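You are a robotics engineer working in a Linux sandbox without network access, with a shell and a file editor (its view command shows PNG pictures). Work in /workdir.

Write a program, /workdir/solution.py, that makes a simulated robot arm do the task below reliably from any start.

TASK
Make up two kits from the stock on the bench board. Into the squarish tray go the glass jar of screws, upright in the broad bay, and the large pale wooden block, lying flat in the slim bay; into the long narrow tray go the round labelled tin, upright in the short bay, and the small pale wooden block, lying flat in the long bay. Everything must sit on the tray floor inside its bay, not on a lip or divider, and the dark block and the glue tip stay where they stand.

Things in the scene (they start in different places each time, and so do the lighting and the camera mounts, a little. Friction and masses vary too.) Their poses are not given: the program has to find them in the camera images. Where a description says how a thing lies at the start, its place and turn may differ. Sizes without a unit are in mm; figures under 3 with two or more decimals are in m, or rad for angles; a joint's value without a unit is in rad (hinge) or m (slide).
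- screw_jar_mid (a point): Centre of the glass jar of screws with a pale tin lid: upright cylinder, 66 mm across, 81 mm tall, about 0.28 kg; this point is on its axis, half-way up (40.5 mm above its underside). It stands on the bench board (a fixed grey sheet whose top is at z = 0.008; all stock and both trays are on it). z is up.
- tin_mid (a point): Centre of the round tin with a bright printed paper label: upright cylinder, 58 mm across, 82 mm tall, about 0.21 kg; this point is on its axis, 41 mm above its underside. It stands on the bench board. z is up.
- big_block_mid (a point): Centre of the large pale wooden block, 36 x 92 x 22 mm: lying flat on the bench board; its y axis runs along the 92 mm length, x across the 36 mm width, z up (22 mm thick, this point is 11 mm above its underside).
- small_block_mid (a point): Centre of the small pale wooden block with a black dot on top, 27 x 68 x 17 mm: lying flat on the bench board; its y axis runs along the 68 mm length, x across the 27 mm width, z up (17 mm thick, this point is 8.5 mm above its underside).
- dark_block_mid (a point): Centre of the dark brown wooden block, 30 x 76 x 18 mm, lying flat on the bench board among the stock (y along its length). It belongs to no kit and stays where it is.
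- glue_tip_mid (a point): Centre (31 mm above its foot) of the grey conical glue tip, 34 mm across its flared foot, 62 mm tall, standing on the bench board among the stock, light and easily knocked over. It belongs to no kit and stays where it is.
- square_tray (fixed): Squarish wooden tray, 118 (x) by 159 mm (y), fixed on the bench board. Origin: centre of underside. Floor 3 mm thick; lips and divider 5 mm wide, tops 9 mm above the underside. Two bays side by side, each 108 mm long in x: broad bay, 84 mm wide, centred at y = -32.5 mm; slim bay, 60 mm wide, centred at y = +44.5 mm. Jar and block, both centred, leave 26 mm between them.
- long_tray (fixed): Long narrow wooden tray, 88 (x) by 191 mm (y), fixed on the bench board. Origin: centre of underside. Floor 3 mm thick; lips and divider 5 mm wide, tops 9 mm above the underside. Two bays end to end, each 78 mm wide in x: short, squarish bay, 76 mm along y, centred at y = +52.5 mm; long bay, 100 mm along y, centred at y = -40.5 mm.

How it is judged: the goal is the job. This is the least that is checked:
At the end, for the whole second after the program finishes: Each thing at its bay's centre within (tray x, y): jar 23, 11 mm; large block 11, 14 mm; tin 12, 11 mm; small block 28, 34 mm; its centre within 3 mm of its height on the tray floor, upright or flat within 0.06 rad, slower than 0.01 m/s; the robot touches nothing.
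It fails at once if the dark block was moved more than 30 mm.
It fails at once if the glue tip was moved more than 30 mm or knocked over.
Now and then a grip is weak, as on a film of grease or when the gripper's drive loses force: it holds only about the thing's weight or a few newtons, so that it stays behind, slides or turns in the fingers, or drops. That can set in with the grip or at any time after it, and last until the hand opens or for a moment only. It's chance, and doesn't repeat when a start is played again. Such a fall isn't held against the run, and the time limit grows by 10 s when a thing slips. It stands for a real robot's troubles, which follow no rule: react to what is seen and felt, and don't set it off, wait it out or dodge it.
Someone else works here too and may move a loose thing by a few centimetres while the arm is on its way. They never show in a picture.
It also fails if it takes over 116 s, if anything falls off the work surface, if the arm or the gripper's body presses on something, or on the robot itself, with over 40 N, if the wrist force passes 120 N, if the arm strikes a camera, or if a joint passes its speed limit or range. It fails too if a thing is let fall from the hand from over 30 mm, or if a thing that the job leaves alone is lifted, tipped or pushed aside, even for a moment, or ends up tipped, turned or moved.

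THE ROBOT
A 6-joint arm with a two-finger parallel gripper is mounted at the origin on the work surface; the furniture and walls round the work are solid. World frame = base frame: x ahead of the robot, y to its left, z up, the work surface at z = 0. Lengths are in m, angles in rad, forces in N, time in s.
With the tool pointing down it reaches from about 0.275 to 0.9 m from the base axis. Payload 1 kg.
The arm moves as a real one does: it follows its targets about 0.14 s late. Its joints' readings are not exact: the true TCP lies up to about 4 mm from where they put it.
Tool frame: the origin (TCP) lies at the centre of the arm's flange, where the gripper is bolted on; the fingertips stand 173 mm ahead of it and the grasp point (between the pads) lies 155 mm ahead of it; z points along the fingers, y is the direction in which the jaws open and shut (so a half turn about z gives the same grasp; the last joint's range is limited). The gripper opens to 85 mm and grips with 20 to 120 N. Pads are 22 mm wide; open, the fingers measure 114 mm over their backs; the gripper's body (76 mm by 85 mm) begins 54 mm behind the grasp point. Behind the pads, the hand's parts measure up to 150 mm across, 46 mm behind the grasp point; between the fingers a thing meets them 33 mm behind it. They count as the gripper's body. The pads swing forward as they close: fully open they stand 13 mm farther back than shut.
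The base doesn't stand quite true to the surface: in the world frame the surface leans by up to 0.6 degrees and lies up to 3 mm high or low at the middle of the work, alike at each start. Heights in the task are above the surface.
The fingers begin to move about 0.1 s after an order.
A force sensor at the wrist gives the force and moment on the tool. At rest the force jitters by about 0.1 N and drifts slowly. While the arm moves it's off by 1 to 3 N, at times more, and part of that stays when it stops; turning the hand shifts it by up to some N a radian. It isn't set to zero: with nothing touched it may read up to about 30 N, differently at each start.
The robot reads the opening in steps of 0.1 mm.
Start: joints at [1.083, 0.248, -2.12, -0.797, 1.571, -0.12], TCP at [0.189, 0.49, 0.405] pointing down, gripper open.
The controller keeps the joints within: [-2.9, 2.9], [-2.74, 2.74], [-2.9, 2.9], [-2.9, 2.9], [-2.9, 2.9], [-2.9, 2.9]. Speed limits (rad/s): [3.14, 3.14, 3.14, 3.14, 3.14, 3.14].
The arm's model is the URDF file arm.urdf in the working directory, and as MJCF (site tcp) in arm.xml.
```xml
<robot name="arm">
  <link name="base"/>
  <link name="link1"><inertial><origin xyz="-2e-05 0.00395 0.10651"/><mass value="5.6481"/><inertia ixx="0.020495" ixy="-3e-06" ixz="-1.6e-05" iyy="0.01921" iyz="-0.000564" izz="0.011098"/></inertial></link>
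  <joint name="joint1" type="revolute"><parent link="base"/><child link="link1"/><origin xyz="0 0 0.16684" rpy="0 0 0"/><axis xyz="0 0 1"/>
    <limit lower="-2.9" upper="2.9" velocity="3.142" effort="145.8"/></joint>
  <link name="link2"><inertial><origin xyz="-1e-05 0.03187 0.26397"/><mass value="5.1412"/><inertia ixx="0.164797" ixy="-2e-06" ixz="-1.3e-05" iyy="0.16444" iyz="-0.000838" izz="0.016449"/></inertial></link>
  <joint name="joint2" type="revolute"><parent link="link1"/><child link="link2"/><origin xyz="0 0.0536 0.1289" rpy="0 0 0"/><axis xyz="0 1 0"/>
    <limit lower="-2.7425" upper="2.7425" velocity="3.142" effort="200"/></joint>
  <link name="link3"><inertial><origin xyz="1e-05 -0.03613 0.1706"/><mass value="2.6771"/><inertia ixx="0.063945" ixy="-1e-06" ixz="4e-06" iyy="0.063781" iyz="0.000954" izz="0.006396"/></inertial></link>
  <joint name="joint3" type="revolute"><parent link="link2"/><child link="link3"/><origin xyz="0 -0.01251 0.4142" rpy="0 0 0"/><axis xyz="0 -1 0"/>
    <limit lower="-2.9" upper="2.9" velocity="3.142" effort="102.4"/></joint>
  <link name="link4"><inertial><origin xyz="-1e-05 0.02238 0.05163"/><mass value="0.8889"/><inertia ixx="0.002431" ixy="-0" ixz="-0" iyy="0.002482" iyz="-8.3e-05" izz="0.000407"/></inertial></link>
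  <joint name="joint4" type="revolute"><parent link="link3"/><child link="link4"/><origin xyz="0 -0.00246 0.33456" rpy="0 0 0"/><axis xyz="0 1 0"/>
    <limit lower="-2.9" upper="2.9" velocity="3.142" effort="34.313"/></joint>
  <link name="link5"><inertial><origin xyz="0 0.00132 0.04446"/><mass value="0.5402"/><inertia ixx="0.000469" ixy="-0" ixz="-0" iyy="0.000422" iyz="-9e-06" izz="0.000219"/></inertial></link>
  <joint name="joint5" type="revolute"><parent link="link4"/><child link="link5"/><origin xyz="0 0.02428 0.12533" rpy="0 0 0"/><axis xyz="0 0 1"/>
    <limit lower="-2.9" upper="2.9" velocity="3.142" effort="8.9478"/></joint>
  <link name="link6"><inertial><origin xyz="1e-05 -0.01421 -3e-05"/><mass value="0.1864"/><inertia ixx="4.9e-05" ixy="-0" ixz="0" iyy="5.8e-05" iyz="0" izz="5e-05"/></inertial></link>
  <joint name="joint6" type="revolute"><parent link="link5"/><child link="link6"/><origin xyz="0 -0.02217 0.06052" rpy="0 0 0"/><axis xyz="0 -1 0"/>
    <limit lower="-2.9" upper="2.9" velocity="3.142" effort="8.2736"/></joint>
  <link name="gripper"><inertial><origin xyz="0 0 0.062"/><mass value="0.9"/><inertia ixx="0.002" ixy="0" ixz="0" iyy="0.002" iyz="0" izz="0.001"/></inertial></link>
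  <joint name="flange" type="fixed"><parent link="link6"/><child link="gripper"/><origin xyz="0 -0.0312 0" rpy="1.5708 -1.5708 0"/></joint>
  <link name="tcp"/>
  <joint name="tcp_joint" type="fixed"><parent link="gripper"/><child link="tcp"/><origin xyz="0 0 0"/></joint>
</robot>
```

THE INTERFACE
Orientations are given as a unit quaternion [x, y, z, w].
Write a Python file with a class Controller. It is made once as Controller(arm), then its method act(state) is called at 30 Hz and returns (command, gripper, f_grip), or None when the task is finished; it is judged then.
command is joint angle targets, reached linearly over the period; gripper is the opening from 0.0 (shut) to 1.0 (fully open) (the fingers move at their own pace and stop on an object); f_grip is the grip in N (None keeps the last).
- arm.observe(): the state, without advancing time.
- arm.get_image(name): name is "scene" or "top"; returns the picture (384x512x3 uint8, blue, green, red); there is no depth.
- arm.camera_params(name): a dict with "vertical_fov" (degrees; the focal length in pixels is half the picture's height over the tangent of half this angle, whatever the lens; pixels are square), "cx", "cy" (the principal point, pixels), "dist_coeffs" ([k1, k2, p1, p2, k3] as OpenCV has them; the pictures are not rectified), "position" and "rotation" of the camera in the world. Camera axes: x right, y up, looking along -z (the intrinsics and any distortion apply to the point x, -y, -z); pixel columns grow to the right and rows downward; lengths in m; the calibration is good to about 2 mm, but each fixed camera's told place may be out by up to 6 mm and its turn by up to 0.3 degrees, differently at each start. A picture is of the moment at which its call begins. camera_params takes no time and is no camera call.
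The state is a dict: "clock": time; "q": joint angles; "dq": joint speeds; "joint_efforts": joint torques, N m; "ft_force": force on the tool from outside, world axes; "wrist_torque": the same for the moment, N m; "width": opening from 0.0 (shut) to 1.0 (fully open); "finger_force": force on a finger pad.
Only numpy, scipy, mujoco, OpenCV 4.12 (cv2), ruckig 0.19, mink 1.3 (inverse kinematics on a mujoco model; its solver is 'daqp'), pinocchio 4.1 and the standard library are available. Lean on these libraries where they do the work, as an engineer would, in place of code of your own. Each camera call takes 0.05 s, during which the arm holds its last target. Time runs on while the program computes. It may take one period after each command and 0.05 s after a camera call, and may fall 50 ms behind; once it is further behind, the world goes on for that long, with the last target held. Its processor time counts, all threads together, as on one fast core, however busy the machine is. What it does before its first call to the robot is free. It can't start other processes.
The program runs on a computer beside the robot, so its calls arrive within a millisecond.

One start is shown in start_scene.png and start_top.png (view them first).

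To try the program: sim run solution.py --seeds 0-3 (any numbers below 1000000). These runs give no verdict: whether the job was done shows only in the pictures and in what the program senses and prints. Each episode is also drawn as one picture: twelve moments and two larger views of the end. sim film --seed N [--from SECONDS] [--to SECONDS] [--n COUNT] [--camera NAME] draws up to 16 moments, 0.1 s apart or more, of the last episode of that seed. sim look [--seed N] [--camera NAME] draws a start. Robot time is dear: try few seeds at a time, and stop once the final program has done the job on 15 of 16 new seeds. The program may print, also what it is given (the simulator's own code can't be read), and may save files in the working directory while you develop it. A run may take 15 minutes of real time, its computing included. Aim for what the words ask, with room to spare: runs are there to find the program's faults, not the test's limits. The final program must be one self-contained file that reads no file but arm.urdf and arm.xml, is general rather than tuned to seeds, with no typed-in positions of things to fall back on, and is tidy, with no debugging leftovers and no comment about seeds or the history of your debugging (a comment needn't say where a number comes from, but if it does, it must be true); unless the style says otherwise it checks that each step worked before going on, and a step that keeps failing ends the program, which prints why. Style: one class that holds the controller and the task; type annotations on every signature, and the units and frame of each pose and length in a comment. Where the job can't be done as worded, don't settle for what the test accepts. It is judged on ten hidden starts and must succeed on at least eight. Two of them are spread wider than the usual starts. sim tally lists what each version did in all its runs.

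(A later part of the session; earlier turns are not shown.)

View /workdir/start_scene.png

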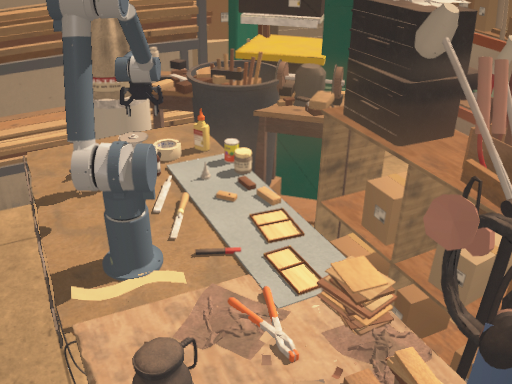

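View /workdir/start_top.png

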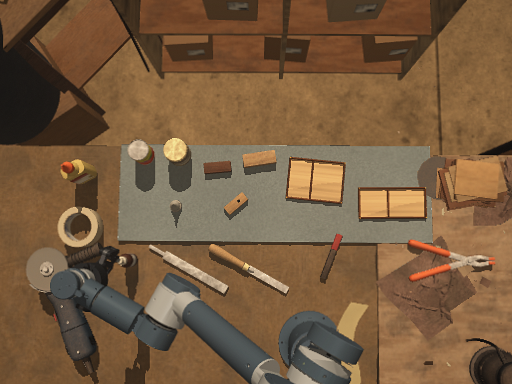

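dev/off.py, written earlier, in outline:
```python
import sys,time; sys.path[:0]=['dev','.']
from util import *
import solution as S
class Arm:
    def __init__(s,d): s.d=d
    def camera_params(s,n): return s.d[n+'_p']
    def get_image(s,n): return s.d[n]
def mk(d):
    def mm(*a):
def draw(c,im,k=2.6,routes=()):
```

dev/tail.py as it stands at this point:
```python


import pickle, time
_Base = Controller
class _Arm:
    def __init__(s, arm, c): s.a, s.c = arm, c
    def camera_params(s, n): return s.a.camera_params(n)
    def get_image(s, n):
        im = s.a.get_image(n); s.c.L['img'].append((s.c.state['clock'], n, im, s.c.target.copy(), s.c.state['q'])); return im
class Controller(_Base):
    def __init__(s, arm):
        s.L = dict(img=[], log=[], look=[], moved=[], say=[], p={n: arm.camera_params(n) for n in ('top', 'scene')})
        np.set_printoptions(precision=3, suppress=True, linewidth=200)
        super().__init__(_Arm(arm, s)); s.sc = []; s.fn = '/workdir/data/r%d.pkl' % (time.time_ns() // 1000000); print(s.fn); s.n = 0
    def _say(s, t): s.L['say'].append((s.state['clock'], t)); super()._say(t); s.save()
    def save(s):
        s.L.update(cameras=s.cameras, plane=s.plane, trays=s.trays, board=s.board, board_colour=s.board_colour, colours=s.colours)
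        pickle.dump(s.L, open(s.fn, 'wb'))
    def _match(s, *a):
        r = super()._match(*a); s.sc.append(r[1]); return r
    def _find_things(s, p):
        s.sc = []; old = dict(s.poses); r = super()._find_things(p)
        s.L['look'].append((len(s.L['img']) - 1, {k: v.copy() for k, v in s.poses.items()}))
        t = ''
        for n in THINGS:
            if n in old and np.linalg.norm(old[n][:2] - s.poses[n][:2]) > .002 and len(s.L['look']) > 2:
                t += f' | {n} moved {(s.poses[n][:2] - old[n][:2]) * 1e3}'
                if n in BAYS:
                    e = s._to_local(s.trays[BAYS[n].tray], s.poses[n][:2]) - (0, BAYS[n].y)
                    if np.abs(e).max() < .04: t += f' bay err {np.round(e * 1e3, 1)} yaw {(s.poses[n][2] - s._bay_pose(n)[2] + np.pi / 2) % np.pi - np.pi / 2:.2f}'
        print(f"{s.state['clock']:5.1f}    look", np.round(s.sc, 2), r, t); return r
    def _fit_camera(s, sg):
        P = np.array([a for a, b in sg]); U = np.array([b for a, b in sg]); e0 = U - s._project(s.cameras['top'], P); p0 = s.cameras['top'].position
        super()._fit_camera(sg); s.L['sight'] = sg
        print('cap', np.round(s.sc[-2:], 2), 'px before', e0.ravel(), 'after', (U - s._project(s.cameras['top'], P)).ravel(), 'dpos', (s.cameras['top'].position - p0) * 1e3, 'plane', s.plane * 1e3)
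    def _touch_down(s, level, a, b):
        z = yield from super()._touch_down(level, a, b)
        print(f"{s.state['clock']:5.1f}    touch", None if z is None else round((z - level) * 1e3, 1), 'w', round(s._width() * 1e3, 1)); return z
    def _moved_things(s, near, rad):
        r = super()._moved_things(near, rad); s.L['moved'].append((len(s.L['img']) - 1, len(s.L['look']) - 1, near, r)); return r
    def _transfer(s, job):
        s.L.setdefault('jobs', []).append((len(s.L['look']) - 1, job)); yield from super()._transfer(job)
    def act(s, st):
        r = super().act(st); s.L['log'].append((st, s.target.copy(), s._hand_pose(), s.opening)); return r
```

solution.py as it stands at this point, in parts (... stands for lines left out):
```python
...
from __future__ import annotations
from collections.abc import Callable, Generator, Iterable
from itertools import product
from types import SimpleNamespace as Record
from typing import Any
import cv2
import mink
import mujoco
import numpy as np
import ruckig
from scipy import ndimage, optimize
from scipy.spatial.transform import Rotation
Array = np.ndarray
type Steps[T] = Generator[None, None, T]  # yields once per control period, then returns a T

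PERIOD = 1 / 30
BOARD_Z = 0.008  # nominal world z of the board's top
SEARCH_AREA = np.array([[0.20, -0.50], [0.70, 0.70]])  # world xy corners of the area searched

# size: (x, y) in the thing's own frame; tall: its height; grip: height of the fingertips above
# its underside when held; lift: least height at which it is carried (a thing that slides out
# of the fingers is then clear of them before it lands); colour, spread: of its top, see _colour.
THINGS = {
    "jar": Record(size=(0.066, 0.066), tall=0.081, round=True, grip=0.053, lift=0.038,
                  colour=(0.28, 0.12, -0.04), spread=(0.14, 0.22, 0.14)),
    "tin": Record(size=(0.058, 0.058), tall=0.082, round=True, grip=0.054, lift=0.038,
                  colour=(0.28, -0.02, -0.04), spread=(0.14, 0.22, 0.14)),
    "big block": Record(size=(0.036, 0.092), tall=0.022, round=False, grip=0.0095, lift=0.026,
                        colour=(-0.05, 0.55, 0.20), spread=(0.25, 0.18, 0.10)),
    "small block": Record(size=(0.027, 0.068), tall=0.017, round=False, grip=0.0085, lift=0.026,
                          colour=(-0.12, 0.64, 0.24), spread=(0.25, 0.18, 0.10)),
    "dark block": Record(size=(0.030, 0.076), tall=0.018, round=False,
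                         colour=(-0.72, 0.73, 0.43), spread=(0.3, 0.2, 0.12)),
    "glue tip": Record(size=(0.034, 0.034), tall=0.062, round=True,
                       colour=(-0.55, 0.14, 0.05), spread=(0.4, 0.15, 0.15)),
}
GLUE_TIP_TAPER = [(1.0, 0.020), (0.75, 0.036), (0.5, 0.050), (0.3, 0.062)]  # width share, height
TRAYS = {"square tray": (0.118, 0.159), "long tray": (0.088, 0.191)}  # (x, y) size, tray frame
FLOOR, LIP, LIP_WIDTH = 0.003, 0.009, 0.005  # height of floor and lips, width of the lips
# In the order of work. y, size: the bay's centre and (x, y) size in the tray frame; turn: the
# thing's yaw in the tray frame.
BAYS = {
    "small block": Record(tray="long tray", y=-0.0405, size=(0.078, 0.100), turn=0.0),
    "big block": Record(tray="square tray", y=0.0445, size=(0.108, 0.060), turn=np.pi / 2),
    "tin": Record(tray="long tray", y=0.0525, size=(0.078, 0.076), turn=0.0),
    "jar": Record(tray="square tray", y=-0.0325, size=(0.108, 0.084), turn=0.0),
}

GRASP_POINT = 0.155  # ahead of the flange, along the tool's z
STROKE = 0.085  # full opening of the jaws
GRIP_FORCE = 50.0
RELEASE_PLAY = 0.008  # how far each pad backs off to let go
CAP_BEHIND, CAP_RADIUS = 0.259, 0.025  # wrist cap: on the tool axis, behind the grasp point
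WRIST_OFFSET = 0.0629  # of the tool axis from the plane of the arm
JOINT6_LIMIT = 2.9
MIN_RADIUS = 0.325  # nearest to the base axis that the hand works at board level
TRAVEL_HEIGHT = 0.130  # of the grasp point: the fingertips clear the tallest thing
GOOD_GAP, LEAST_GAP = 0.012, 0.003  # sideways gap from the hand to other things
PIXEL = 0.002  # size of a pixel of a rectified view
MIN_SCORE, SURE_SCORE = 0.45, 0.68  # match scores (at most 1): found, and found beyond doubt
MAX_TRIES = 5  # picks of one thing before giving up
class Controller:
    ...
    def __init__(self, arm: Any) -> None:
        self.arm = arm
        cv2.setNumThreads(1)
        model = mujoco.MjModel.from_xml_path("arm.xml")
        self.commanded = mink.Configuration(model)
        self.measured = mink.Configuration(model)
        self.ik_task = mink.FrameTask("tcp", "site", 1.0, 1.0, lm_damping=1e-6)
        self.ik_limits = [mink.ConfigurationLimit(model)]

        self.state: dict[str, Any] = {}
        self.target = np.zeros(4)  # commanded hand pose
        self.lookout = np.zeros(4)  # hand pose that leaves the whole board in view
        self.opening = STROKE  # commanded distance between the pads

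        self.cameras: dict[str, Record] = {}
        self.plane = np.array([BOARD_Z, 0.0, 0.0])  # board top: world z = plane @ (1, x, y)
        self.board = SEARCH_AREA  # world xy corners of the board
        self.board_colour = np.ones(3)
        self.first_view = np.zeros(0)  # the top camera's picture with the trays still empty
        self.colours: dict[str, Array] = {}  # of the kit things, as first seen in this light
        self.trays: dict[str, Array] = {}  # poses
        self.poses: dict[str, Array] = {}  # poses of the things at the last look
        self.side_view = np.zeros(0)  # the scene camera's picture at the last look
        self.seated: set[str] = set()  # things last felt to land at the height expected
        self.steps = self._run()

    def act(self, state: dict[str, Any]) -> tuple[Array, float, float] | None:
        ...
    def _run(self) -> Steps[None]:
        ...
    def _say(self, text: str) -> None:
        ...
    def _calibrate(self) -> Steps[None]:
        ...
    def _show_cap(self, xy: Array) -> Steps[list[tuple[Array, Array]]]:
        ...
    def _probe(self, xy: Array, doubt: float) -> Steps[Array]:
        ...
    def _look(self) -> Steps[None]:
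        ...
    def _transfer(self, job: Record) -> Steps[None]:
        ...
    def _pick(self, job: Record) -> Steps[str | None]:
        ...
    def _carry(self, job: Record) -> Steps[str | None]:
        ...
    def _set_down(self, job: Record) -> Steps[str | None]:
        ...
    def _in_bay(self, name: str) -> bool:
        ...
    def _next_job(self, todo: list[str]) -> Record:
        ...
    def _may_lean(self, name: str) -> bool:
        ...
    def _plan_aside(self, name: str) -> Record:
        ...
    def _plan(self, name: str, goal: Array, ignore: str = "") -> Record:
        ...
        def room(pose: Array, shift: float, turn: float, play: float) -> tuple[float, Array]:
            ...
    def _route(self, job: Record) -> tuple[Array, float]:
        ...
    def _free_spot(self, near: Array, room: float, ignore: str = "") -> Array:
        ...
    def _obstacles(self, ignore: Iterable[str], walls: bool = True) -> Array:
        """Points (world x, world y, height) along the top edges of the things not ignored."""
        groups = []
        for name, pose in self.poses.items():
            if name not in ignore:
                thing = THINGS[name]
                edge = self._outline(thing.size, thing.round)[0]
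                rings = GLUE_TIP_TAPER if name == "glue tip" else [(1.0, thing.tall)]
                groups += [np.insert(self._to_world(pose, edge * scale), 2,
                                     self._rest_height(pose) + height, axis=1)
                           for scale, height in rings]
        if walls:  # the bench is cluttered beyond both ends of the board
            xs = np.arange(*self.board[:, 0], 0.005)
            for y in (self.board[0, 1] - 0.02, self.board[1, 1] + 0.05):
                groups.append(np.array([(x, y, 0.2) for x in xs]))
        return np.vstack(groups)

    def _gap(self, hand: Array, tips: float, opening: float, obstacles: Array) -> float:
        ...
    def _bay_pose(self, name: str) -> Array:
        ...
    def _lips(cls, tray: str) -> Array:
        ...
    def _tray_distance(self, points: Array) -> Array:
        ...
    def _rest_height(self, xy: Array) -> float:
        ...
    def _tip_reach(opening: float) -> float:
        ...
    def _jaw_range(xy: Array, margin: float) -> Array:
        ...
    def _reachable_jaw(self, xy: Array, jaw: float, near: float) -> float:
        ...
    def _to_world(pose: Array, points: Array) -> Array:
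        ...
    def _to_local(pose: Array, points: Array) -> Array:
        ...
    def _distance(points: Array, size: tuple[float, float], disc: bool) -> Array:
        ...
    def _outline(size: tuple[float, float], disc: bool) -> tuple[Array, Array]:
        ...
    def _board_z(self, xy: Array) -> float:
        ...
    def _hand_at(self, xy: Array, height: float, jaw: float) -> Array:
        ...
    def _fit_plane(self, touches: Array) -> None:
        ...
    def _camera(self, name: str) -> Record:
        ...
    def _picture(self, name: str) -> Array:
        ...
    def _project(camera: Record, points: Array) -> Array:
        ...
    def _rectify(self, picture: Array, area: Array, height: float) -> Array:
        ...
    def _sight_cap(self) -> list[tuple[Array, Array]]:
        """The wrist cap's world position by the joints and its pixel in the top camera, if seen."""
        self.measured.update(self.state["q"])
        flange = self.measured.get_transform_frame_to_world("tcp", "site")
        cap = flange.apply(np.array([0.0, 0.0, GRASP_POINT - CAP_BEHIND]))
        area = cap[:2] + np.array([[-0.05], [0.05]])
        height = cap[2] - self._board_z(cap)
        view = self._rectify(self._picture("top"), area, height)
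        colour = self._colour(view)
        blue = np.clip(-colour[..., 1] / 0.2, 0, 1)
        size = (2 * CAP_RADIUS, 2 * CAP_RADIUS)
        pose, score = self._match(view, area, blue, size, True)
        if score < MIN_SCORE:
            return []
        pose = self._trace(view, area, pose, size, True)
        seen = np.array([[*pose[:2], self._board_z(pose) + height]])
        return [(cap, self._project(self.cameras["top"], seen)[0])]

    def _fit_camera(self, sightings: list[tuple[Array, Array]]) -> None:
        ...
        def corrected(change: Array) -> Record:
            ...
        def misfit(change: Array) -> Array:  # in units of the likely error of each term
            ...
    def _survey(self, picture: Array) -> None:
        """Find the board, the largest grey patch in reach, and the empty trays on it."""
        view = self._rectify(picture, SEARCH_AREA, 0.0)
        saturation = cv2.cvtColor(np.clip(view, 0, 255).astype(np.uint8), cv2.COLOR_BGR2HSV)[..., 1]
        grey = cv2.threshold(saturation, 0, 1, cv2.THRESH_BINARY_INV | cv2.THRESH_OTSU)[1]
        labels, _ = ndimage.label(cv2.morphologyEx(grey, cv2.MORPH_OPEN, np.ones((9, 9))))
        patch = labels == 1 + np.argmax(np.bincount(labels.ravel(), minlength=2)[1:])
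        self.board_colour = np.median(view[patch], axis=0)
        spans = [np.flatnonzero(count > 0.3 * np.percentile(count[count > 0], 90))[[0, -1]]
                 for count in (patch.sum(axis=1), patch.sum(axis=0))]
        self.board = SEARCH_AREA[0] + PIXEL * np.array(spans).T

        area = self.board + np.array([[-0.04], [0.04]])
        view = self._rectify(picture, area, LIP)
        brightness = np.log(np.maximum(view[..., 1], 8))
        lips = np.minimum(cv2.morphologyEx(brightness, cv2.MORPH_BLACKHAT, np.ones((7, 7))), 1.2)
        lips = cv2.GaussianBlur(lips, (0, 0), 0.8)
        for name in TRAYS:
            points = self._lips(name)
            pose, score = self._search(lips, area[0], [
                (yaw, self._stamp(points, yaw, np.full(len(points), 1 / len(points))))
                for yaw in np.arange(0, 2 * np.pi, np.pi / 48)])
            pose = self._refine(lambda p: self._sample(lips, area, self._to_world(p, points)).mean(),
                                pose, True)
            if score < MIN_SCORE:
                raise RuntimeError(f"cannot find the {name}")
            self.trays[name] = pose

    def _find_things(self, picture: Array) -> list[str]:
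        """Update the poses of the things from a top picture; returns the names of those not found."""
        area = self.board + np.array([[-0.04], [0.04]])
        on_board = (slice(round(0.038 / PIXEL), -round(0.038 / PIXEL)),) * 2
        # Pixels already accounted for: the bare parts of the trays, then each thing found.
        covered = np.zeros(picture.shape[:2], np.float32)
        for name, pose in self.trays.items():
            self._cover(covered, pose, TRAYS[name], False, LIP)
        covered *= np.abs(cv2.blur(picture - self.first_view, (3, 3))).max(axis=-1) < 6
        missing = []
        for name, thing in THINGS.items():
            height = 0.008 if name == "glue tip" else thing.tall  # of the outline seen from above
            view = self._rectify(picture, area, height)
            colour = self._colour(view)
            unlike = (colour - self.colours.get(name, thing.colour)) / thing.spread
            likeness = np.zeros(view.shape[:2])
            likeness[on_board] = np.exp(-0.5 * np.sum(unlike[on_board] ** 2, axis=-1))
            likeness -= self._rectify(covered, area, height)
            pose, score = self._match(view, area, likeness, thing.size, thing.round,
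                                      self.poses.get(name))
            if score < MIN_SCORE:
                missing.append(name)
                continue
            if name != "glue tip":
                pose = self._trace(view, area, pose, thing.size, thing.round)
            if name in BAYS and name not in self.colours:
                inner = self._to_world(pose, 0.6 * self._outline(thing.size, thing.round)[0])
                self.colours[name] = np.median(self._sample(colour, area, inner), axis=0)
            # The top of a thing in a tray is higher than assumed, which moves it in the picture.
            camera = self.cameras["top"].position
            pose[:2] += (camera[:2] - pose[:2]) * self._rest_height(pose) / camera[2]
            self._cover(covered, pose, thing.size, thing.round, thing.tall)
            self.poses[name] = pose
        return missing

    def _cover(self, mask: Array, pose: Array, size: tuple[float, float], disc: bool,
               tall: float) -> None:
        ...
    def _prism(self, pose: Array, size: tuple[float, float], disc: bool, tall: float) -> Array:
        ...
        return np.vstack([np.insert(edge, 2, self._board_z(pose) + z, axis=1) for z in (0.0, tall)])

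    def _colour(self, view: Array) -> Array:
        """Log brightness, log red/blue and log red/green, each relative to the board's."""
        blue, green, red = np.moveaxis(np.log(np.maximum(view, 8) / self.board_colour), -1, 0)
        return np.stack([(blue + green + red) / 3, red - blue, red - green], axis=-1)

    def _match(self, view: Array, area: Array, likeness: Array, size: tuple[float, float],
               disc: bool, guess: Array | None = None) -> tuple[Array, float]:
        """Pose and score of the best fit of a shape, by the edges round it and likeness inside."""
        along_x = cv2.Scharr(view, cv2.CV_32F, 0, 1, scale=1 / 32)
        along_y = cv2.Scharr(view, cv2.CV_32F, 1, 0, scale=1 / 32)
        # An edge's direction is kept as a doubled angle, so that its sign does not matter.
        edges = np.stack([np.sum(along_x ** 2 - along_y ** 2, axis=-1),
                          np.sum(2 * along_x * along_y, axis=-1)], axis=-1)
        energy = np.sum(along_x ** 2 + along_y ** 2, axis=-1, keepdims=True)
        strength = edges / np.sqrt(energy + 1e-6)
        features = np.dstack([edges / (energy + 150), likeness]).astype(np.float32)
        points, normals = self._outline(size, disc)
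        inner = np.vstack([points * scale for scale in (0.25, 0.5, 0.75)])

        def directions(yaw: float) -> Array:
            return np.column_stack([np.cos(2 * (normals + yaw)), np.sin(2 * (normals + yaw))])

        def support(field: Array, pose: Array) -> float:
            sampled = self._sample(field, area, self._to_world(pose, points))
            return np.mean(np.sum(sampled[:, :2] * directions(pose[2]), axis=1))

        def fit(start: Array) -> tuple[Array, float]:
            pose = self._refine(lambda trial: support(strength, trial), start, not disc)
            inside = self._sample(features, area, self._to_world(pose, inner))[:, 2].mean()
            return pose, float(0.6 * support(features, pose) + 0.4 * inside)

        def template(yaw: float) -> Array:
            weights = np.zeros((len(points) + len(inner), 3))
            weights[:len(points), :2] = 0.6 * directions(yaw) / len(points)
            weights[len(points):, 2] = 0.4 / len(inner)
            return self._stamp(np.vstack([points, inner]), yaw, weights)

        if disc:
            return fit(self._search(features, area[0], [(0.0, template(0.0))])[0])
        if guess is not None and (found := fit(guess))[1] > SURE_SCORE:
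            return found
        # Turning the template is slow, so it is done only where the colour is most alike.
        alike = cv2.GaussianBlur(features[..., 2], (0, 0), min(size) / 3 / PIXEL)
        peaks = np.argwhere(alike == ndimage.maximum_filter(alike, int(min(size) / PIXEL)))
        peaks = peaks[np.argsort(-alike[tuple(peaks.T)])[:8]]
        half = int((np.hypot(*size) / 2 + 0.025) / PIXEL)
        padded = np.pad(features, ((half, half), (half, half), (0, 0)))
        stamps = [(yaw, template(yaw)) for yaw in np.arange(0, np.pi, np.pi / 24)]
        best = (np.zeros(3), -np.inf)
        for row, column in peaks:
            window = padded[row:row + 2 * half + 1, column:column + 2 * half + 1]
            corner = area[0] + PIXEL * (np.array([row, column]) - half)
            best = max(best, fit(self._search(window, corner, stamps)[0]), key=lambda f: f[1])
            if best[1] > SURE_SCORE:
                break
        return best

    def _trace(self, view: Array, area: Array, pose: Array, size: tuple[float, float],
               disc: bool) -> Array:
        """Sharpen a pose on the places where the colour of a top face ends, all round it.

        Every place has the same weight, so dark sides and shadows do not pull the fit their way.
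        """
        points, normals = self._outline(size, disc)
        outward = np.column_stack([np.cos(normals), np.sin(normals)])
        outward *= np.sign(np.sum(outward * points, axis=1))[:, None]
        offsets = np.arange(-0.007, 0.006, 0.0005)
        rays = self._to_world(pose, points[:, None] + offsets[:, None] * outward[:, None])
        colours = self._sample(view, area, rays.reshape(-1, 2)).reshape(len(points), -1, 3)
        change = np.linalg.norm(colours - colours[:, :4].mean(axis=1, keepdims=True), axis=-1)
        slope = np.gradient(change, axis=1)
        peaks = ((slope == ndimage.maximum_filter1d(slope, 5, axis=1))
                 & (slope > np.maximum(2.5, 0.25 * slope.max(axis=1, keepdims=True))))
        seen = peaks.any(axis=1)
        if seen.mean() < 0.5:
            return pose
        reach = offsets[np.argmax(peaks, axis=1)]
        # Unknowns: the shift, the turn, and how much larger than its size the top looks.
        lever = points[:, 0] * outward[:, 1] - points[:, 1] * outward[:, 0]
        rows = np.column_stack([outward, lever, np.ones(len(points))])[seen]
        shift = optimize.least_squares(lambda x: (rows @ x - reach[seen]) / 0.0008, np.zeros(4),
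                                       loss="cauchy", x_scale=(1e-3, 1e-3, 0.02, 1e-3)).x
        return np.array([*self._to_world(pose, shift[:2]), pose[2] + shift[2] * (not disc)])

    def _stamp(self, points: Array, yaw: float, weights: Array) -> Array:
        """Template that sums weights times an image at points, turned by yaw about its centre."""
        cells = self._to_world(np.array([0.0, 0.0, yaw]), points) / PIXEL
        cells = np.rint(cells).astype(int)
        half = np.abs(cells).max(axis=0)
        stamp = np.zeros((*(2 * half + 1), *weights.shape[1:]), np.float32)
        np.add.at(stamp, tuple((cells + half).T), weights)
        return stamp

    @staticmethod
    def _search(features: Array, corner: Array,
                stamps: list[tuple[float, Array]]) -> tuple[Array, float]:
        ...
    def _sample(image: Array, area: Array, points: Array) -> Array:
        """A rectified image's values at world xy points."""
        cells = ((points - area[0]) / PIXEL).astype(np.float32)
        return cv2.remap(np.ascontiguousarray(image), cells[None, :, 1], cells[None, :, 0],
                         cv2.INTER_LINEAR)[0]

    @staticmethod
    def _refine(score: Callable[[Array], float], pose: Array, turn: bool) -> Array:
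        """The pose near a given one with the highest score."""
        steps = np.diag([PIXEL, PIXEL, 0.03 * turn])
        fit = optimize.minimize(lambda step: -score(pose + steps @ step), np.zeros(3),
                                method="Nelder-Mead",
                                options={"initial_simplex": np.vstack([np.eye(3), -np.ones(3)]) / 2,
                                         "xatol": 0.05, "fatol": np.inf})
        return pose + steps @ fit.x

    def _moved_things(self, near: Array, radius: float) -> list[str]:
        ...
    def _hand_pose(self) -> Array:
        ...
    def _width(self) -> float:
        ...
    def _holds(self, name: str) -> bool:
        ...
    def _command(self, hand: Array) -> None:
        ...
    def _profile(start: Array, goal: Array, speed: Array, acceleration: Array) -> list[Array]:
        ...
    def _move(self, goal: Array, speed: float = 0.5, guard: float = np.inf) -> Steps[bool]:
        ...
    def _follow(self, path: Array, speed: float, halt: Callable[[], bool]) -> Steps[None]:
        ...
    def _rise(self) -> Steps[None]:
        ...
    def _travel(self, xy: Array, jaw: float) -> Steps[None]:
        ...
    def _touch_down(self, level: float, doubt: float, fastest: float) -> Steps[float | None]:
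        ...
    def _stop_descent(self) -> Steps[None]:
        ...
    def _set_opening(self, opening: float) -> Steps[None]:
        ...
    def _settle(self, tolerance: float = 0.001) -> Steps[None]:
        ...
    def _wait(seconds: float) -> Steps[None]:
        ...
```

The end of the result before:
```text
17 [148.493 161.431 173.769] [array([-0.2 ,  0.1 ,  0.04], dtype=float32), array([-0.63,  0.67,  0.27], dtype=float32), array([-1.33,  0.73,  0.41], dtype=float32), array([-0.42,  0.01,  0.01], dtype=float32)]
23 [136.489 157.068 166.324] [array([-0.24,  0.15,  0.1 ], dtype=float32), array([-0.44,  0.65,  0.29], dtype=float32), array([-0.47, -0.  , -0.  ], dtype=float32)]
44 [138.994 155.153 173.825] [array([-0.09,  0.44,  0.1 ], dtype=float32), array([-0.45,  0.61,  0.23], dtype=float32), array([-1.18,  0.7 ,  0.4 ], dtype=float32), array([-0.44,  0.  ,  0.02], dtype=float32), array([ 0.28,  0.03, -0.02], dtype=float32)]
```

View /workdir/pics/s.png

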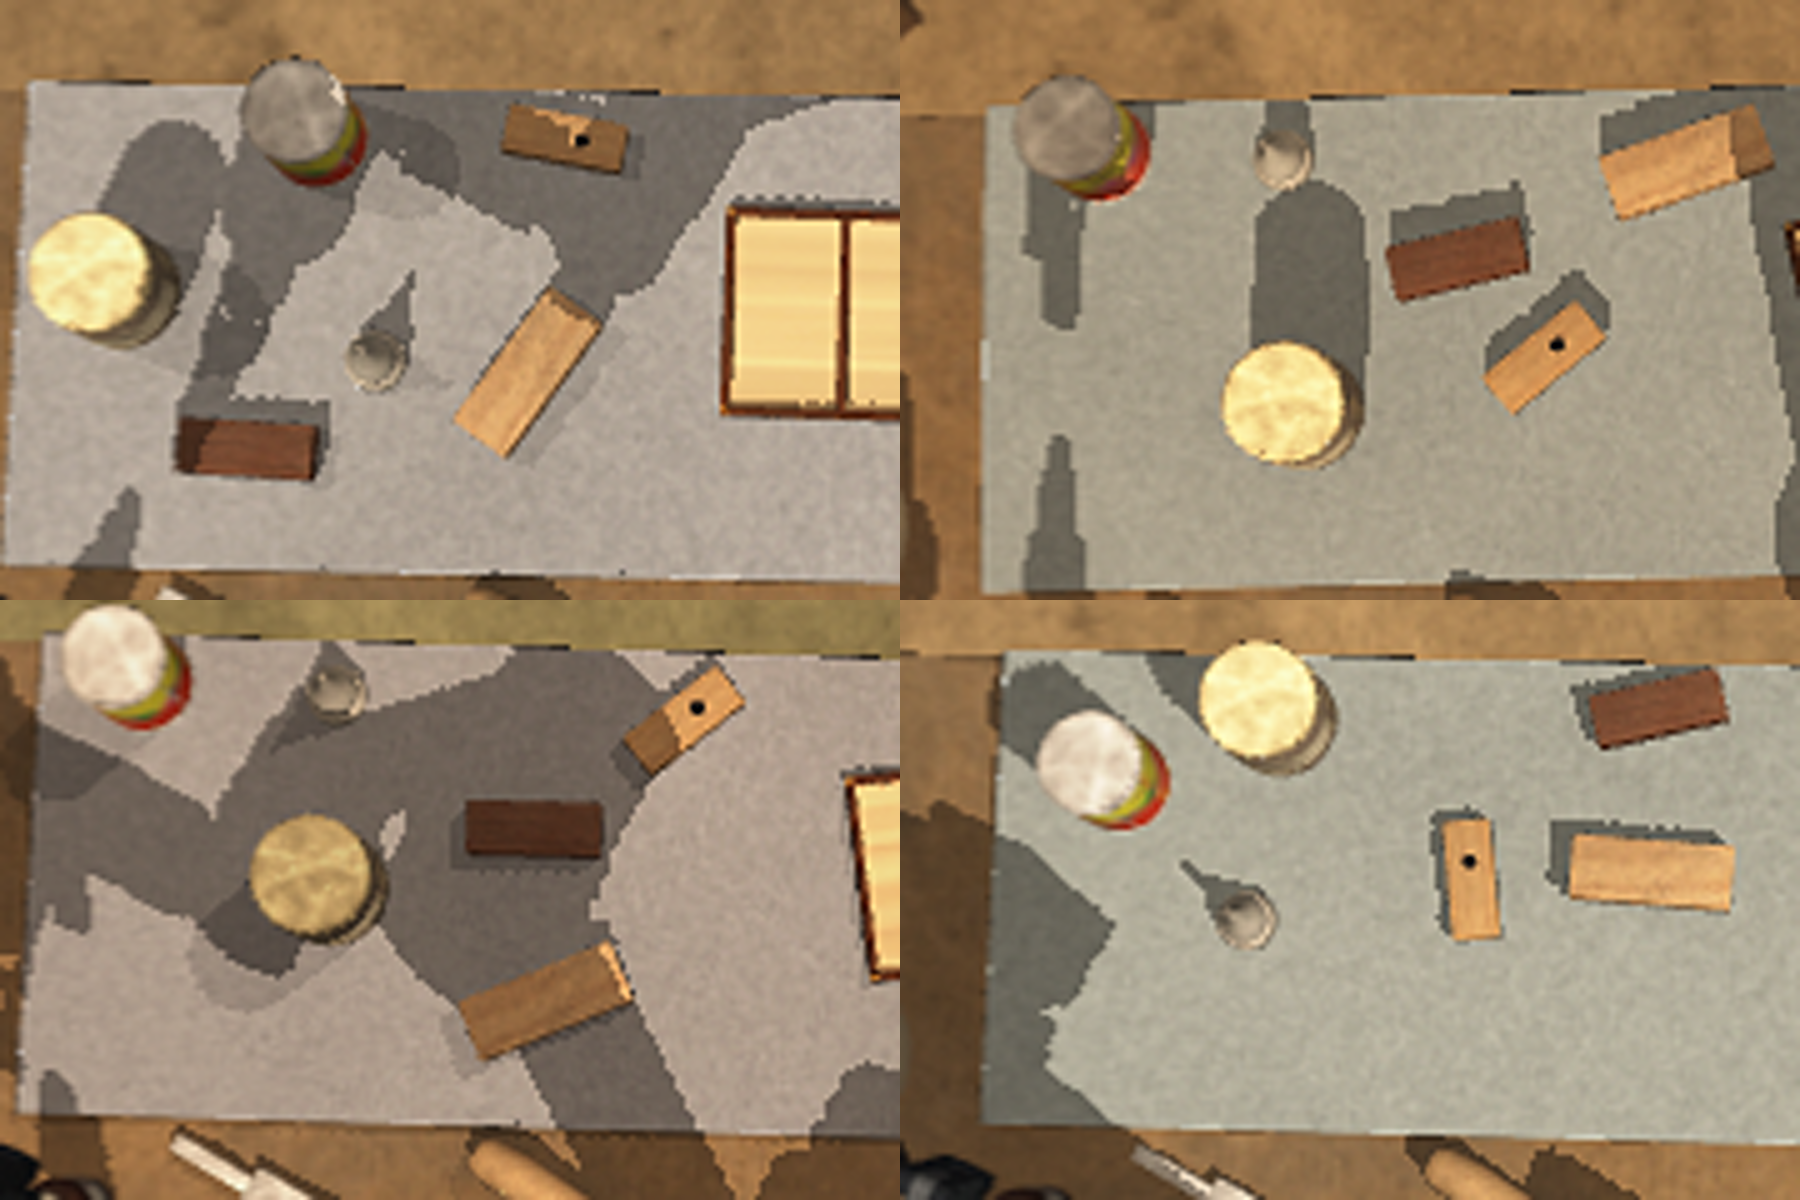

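```bash
cd /workdir; python - <<'E'
s=open('/workdir/solution.py').read()
def rep(a,b):
    global s
    assert s.count(a)==1,(s.count(a),a); s=s.replace(a,b)
def sub(a,b,new):
    global s
    i=s.index(a); j=s.index(b,i); s=s[:i]+new+s[j:]
sub("# size: (x, y) in the thing","GLUE_TIP_TAPER",'''# size: (x, y) in the thing's own frame; tall: its height; grip: height of the fingertips above
# its underside when held; lift: least height at which it is carried (a thing that slides out
# of the fingers is then clear of them before it lands).
THINGS = {
    "jar": Record(size=(0.066, 0.066), tall=0.081, round=True, grip=0.053, lift=0.038),
    "tin": Record(size=(0.058, 0.058), tall=0.082, round=True, grip=0.054, lift=0.038),
    "big block": Record(size=(0.036, 0.092), tall=0.022, round=False, grip=0.0095, lift=0.026),
    "small block": Record(size=(0.027, 0.068), tall=0.017, round=False, grip=0.0085, lift=0.026),
    "dark block": Record(size=(0.030, 0.076), tall=0.018, round=False),
    "glue tip": Record(size=(0.034, 0.034), tall=0.062, round=True),
}
# How each thing looks from above. size, height: of the outline seen; colours: (mean, spread)
# pairs in the terms of Controller._colour. The lids are overexposed unless they are in shadow.
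FACES = {
    "jar": Record(size=(0.0625, 0.0625), height=0.081,
                  colours=[((0.28, 0.14, -0.04), (0.16, 0.22, 0.14)),
                           ((-0.05, 0.42, 0.08), (0.35, 0.12, 0.07))]),
    "tin": Record(size=(0.054, 0.054), height=0.082,
                  colours=[((0.28, -0.02, -0.04), (0.14, 0.16, 0.12)),
                           ((-0.10, 0.12, 0.06), (0.35, 0.06, 0.05))]),
    "big block": Record(size=(0.035, 0.091), height=0.022,
                        colours=[((-0.20, 0.57, 0.21), (0.50, 0.14, 0.09))]),
    "small block": Record(size=(0.026, 0.067), height=0.017,
                          colours=[((-0.25, 0.65, 0.25), (0.50, 0.14, 0.09))]),
    "dark block": Record(size=(0.030, 0.076), height=0.018,
                         colours=[((-0.90, 0.73, 0.42), (0.50, 0.18, 0.10))]),
    "glue tip": Record(size=(0.032, 0.032), height=0.010,
                       colours=[((-0.50, 0.14, 0.06), (0.70, 0.07, 0.06))]),
}
''')
rep("        self.colours: dict[str, Array] = {}  # of the kit things, as first seen in this light\n","")
sub("        for name, thing in THINGS.items():\n            height = 0.008","            # The top of a thing in a tray",'''        for name, face in FACES.items():
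            thing = THINGS[name]
            view = self._rectify(picture, area, face.height)
            colour = self._colour(cv2.GaussianBlur(view, (0, 0), 0.8))[on_board]
            likeness = -self._rectify(covered, area, face.height)
            likeness[on_board] += np.max([np.exp(-0.5 * np.sum(((colour - mean) / spread) ** 2, axis=-1))
                                          for mean, spread in face.colours], axis=0)
            pose, score = self._match(view, area, likeness, face.size, thing.round,
                                      self.poses.get(name))
            if score < MIN_SCORE:
                missing.append(name)
                continue
''')
sub("    def _match","    def _stamp(",'''    def _match(self, view: Array, area: Array, likeness: Array, size: tuple[float, float],
               disc: bool, guess: Array | None = None) -> tuple[Array, float]:
        """Pose and score of the best fit of a shape, by the edges round it and likeness inside."""
        levels = np.log(np.maximum(view, 0) + 30)
        along_x = cv2.Scharr(levels, cv2.CV_32F, 0, 1, scale=1 / 32)
        along_y = cv2.Scharr(levels, cv2.CV_32F, 1, 0, scale=1 / 32)
        energy = np.sum(along_x ** 2 + along_y ** 2, axis=-1) + 0.05 ** 2
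        # An edge's direction is kept as a doubled angle, so that its sign does not matter.
        features = np.dstack([np.sum(along_x ** 2 - along_y ** 2, axis=-1) / energy,
                              np.sum(2 * along_x * along_y, axis=-1) / energy,
                              likeness]).astype(np.float32)
        points, normals = self._outline(size, disc)
        inner = np.vstack([points * scale for scale in (0.25, 0.5, 0.75)])
        spots = np.vstack([points, inner])

        def weights(yaw: float) -> Array:
            table = np.zeros((len(spots), 3))
            table[:len(points), 0] = 0.6 * np.cos(2 * (normals + yaw)) / len(points)
            table[:len(points), 1] = 0.6 * np.sin(2 * (normals + yaw)) / len(points)
            table[len(points):, 2] = 0.4 / len(inner)
            return table

        def fit(start: Array) -> tuple[Array, float]:
            pose, traced = self._trace(view, area, start, size, disc)
            support = np.sum(self._sample(features, area, self._to_world(pose, spots)) * weights(pose[2]))
            return pose, float(0.7 * support + 0.3 * traced)

        best = (np.zeros(3), -np.inf) if guess is None else fit(guess)
        if best[1] > SURE_SCORE:
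            return best
        stamps = [(yaw, self._stamp(spots, yaw, weights(yaw)))
                  for yaw in ([0.0] if disc else np.arange(0, np.pi, np.pi / 24))]
        # Turning a template is slow, so for a block it is done only where the colour is alike.
        promise = (ndimage.shift(cv2.matchTemplate(np.pad(features, ((0, 0),) * 3), stamps[0][1], cv2.TM_CCORR), 0, order=0) if False else None)
        half = int((np.hypot(*size) / 2 + 0.025) / PIXEL)
        padded = np.pad(features, ((half, half), (half, half), (0, 0)))
        if disc:
            promise = sum(cv2.filter2D(features[..., i], -1, stamps[0][1][..., i]) for i in range(3))
        else:
            promise = cv2.GaussianBlur(features[..., 2], (0, 0), min(size) / 3 / PIXEL)
        peaks = np.argwhere(promise == ndimage.maximum_filter(promise, int(min(size) / PIXEL)))
        for peak in peaks[np.argsort(-promise[tuple(peaks.T)])[:6]]:
            start = np.array([*(area[0] + PIXEL * peak), 0.0])
            if not disc:
                window = padded[peak[0]:peak[0] + 2 * half + 1, peak[1]:peak[1] + 2 * half + 1]
                start = self._search(window, start[:2] - PIXEL * half, stamps)[0]
            best = max(best, fit(start), key=lambda found: found[1])
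            if best[1] > SURE_SCORE:
                break
        return best

    def _trace(self, view: Array, area: Array, pose: Array, size: tuple[float, float],
               disc: bool) -> tuple[Array, float]:
        """Sharpen a pose on the places where the colour of a face ends, all round it.

        Every place has the same weight, so dark sides and shadows do not pull the fit their way.
        Also returns the share of the outline that is found where the size says it should be.
        """
        points, normals = self._outline(size, disc)
        outward = np.column_stack([np.cos(normals), np.sin(normals)])
        outward *= np.sign(np.sum(outward * points, axis=1))[:, None]
        lever = points[:, 0] * outward[:, 1] - points[:, 1] * outward[:, 0]
        # Unknowns: the shift, the turn, and how much larger than its size the face looks.
        rows = np.column_stack([outward, lever, np.ones(len(points))])
        offsets = np.arange(-0.007, 0.006, 0.0005)
        for _ in range(2):
            rays = self._to_world(pose, points[:, None] + offsets[:, None] * outward[:, None])
            colours = self._sample(view, area, rays.reshape(-1, 2)).reshape(len(points), -1, 3)
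            inside = colours[:, :4].mean(axis=1, keepdims=True)
            slope = np.gradient(np.linalg.norm(colours - inside, axis=-1), axis=1)
            least = np.maximum(0.012 * inside.max(axis=-1), 0.25 * slope.max(axis=1, keepdims=True))
            peaks = (slope == ndimage.maximum_filter1d(slope, 5, axis=1)) & (slope > least)
            seen = peaks.any(axis=1)
            if seen.mean() < 0.4:
                return pose, 0.0
            reach = offsets[np.argmax(peaks, axis=1)][seen]
            shift = optimize.least_squares(
                lambda x: (rows[seen] @ x - reach) / 0.0008, np.zeros(4), lambda x: rows[seen] / 0.0008,
                loss="cauchy", x_scale=(1e-3, 1e-3, 0.02, 1e-3), ftol=1e-3).x
            pose = np.array([*self._to_world(pose, shift[:2]), pose[2] + shift[2] * (not disc)])
        misses = np.abs(rows[seen, :3] @ shift[:3] - reach)
        return pose, float(np.sum(misses < 0.0018) / len(points))

''')
rep("        promise = (ndimage.shift(cv2.matchTemplate(np.pad(features, ((0, 0),) * 3), stamps[0][1], cv2.TM_CCORR), 0, order=0) if False else None)\n","")
rep("        pose = self._trace(view, area, pose, size, True)\n","")
rep("self._to_world(p, points)).mean(),\n                                pose, True)","self._to_world(p, points)).mean(), pose)")
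rep("pose: Array, turn: bool) -> Array","pose: Array) -> Array")
rep("0.03 * turn","0.03")
open('/workdir/solution.py','w').write(s)
E
sed -i 's/, colours=s.colours//' dev/tail.py; sed -i "s/,'colours')/)/" dev/show.py
cat > dev/margin.py <<'E'
import sys; sys.path[:0]=['dev','.']
from off import *
from multiprocessing import Pool
def one(a):
    k,d=a
    c=mk(d); im=c.first_view=c._picture('top'); c._survey(im); m=c._match; F=[]
    def mm(view,area,lk,size,disc,guess=None):
        p,s=m(view,area,lk,size,disc,guess)
        l2=lk.copy(); X,Y=np.meshgrid(area[0][0]+.002*np.arange(lk.shape[0]),area[0][1]+.002*np.arange(lk.shape[1]),indexing='ij')
        l2[c._distance(c._to_local(p,np.dstack([X,Y])),size,disc)<.002]=-2
        F.append((s,m(view,area,l2,size,disc)[1])); return p,s
    c._match=mm; c._find_things(im); P={n:p.copy() for n,p in c.poses.items()}; c._match=m
    rng=np.random.default_rng(k); bad=[]
    for t in range(4):
        M=(cv2.GaussianBlur(rng.normal(size=im.shape[:2]).astype('f4'),(0,0),rng.uniform(6,20))>0).astype('f4'); M=cv2.GaussianBlur(M,(0,0),.6)
        M[im.min(-1)>200]=0
        c.poses={}; c.first_view=im2=im*(1-M[...,None]*rng.uniform(.25,.5)).astype('f4'); T=dict(c.trays); c._survey(im2); c.sc.clear(); miss=c._find_things(im2)
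        for n in T:
            if np.linalg.norm(T[n][:2]-c.trays[n][:2])>.002: bad.append((n,'off'))
        for n in P:
            e=1 if n in miss else np.linalg.norm(P[n][:2]-c.poses[n][:2])
            if e>.003: bad.append((n,round(float(e),3),round(c.sc[list(S.FACES).index(n)],2)))
    return np.array(F),bad
R=Pool(4).map(one,list(enumerate(load())))
F=np.array([r[0] for r in R])
print('true min',np.sort(F[...,0],0)[:3].T,'\nmedian',np.median(F[...,0],0),'\nfalse max',np.sort(F[...,1],0)[-3:].T,'\nmargin',(F[...,0]-F[...,1]).min(0),(F[...,0]-F[...,1]).argmin(0))
for k,r in enumerate(R):
    if r[1]: print(k,r[1])
E
OMP_NUM_THREADS=1 python dev/margin.py
```

```text
true min [[0.745 0.759 0.77 ]
 [0.535 0.729 0.739]
 [0.552 0.605 0.61 ]
 [0.601 0.633 0.654]
 [0.645 0.659 0.661]
 [0.375 0.388 0.39 ]] 
median [0.858 0.825 0.76  0.757 0.773 0.489] 
false max [[0.432 0.452 0.513]
 [0.424 0.436 0.442]
 [0.449 0.481 0.482]
 [0.51  0.524 0.557]
 [0.346 0.37  0.37 ]
 [0.413 0.43  0.484]] 
margin [0.271 0.187 0.156 0.166 0.32  0.006] [21 23 44 30 23 31]
0 [('glue tip', 0.045, 0.5)]
2 [('tin', 0.373, 0.62)]
3 [('glue tip', 1.0, 0.41), ('tin', 1.0, 0.45), ('glue tip', 0.742, 0.53)]
4 [('tin', 1.0, 0.44)]
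5 [('tin', 1.0, 0.43), ('glue tip', 0.496, 0.49)]
6 [('big block', 1.0, 0.4), ('small block', 0.083, 0.51), ('dark block', 1.0, 0.41), ('small block', 0.004, 0.46)]
7 [('tin', 1.0, 0.44), ('glue tip', 1.0, 0.42)]
8 [('jar', 0.45, 0.46)]
9 [('tin', 0.003, 0.46), ('glue tip', 1.0, 0.41)]
12 [('tin', 1.0, 0.44), ('jar', 1.0, 0.43), ('glue tip', 1.0, 0.43), ('glue tip', 1.0, 0.43)]
13 [('glue tip', 1.0, 0.45), ('jar', 1.0, 0.39), ('jar', 0.003, 0.47)]
14 [('tin', 0.781, 0.56)]
15 [('tin', 1.0, 0.37), ('dark block', 1.0, 0.33)]
16 [('glue tip', 0.004, 0.52), ('tin', 0.178, 0.46), ('glue tip', 1.0, 0.42)]
17 [('glue tip', 1.0, 0.4), ('glue tip', 1.0, 0.4), ('glue tip', 1.0, 0.42)]
18 [('glue tip', 0.031, 0.46), ('jar', 0.419, 0.49), ('tin', 0.443, 0.47), ('jar', 1.0, 0.42), ('big block', 0.003, 0.56), ('glue tip', 0.673, 0.54)]
19 [('glue tip', 0.702, 0.65), ('glue tip', 1.0, 0.43)]
20 [('glue tip', 1.0, 0.44), ('tin', 1.0, 0.44), ('glue tip', 0.821, 0.49)]
22 [('glue tip', 0.004, 0.46), ('small block', 0.003, 0.54)]
23 [('tin', 1.0, 0.37), ('tin', 0.686, 0.49), ('dark block', 0.004, 0.57), ('tin', 0.004, 0.6)]
24 [('big block', 0.485, 0.46), ('glue tip', 0.213, 0.6), ('big block', 1.0, 0.37)]
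25 [('glue tip', 0.705, 0.6)]
26 [('jar', 1.0, 0.43), ('jar', 1.0, 0.35)]
28 [('glue tip', 0.467, 0.52), ('tin', 0.157, 0.47)]
29 [('tin', 0.454, 0.48), ('tin', 0.169, 0.55)]
30 [('tin', 0.461, 0.69)]
32 [('tin', 0.003, 0.58), ('glue tip', 1.0, 0.39), ('glue tip', 0.004, 0.48)]
33 [('tin', 0.187, 0.52)]
34 [('small block', 0.004, 0.47), ('glue tip', 0.675, 0.53)]
35 [('tin', 0.065, 0.54), ('tin', 0.217, 0.5), ('tin', 0.449, 0.67)]
36 [('big block', 1.0, 0.45)]
38 [('tin', 0.179, 0.62), ('big block', 0.153, 0.48), ('small block', 1.0, 0.38)]
39 [('glue tip', 1.0, 0.44), ('tin', 0.479, 0.6), ('big block', 1.0, 0.4), ('glue tip', 0.654, 0.56), ('glue tip', 0.678, 0.51), ('big block', 1.0, 0.38), ('glue tip', 1.0, 0.37)]
40 [('tin', 0.003, 0.48), ('tin', 0.003, 0.51), ('glue tip', 0.582, 0.48)]
41 [('glue tip', 0.003, 0.46), ('small block', 1.0, 0.41)]
42 [('tin', 0.003, 0.52)]
43 [('glue tip', 0.752, 0.47), ('tin', 0.144, 0.51)]
44 [('tin', 0.23, 0.52), ('glue tip', 0.22, 0.54)]
```

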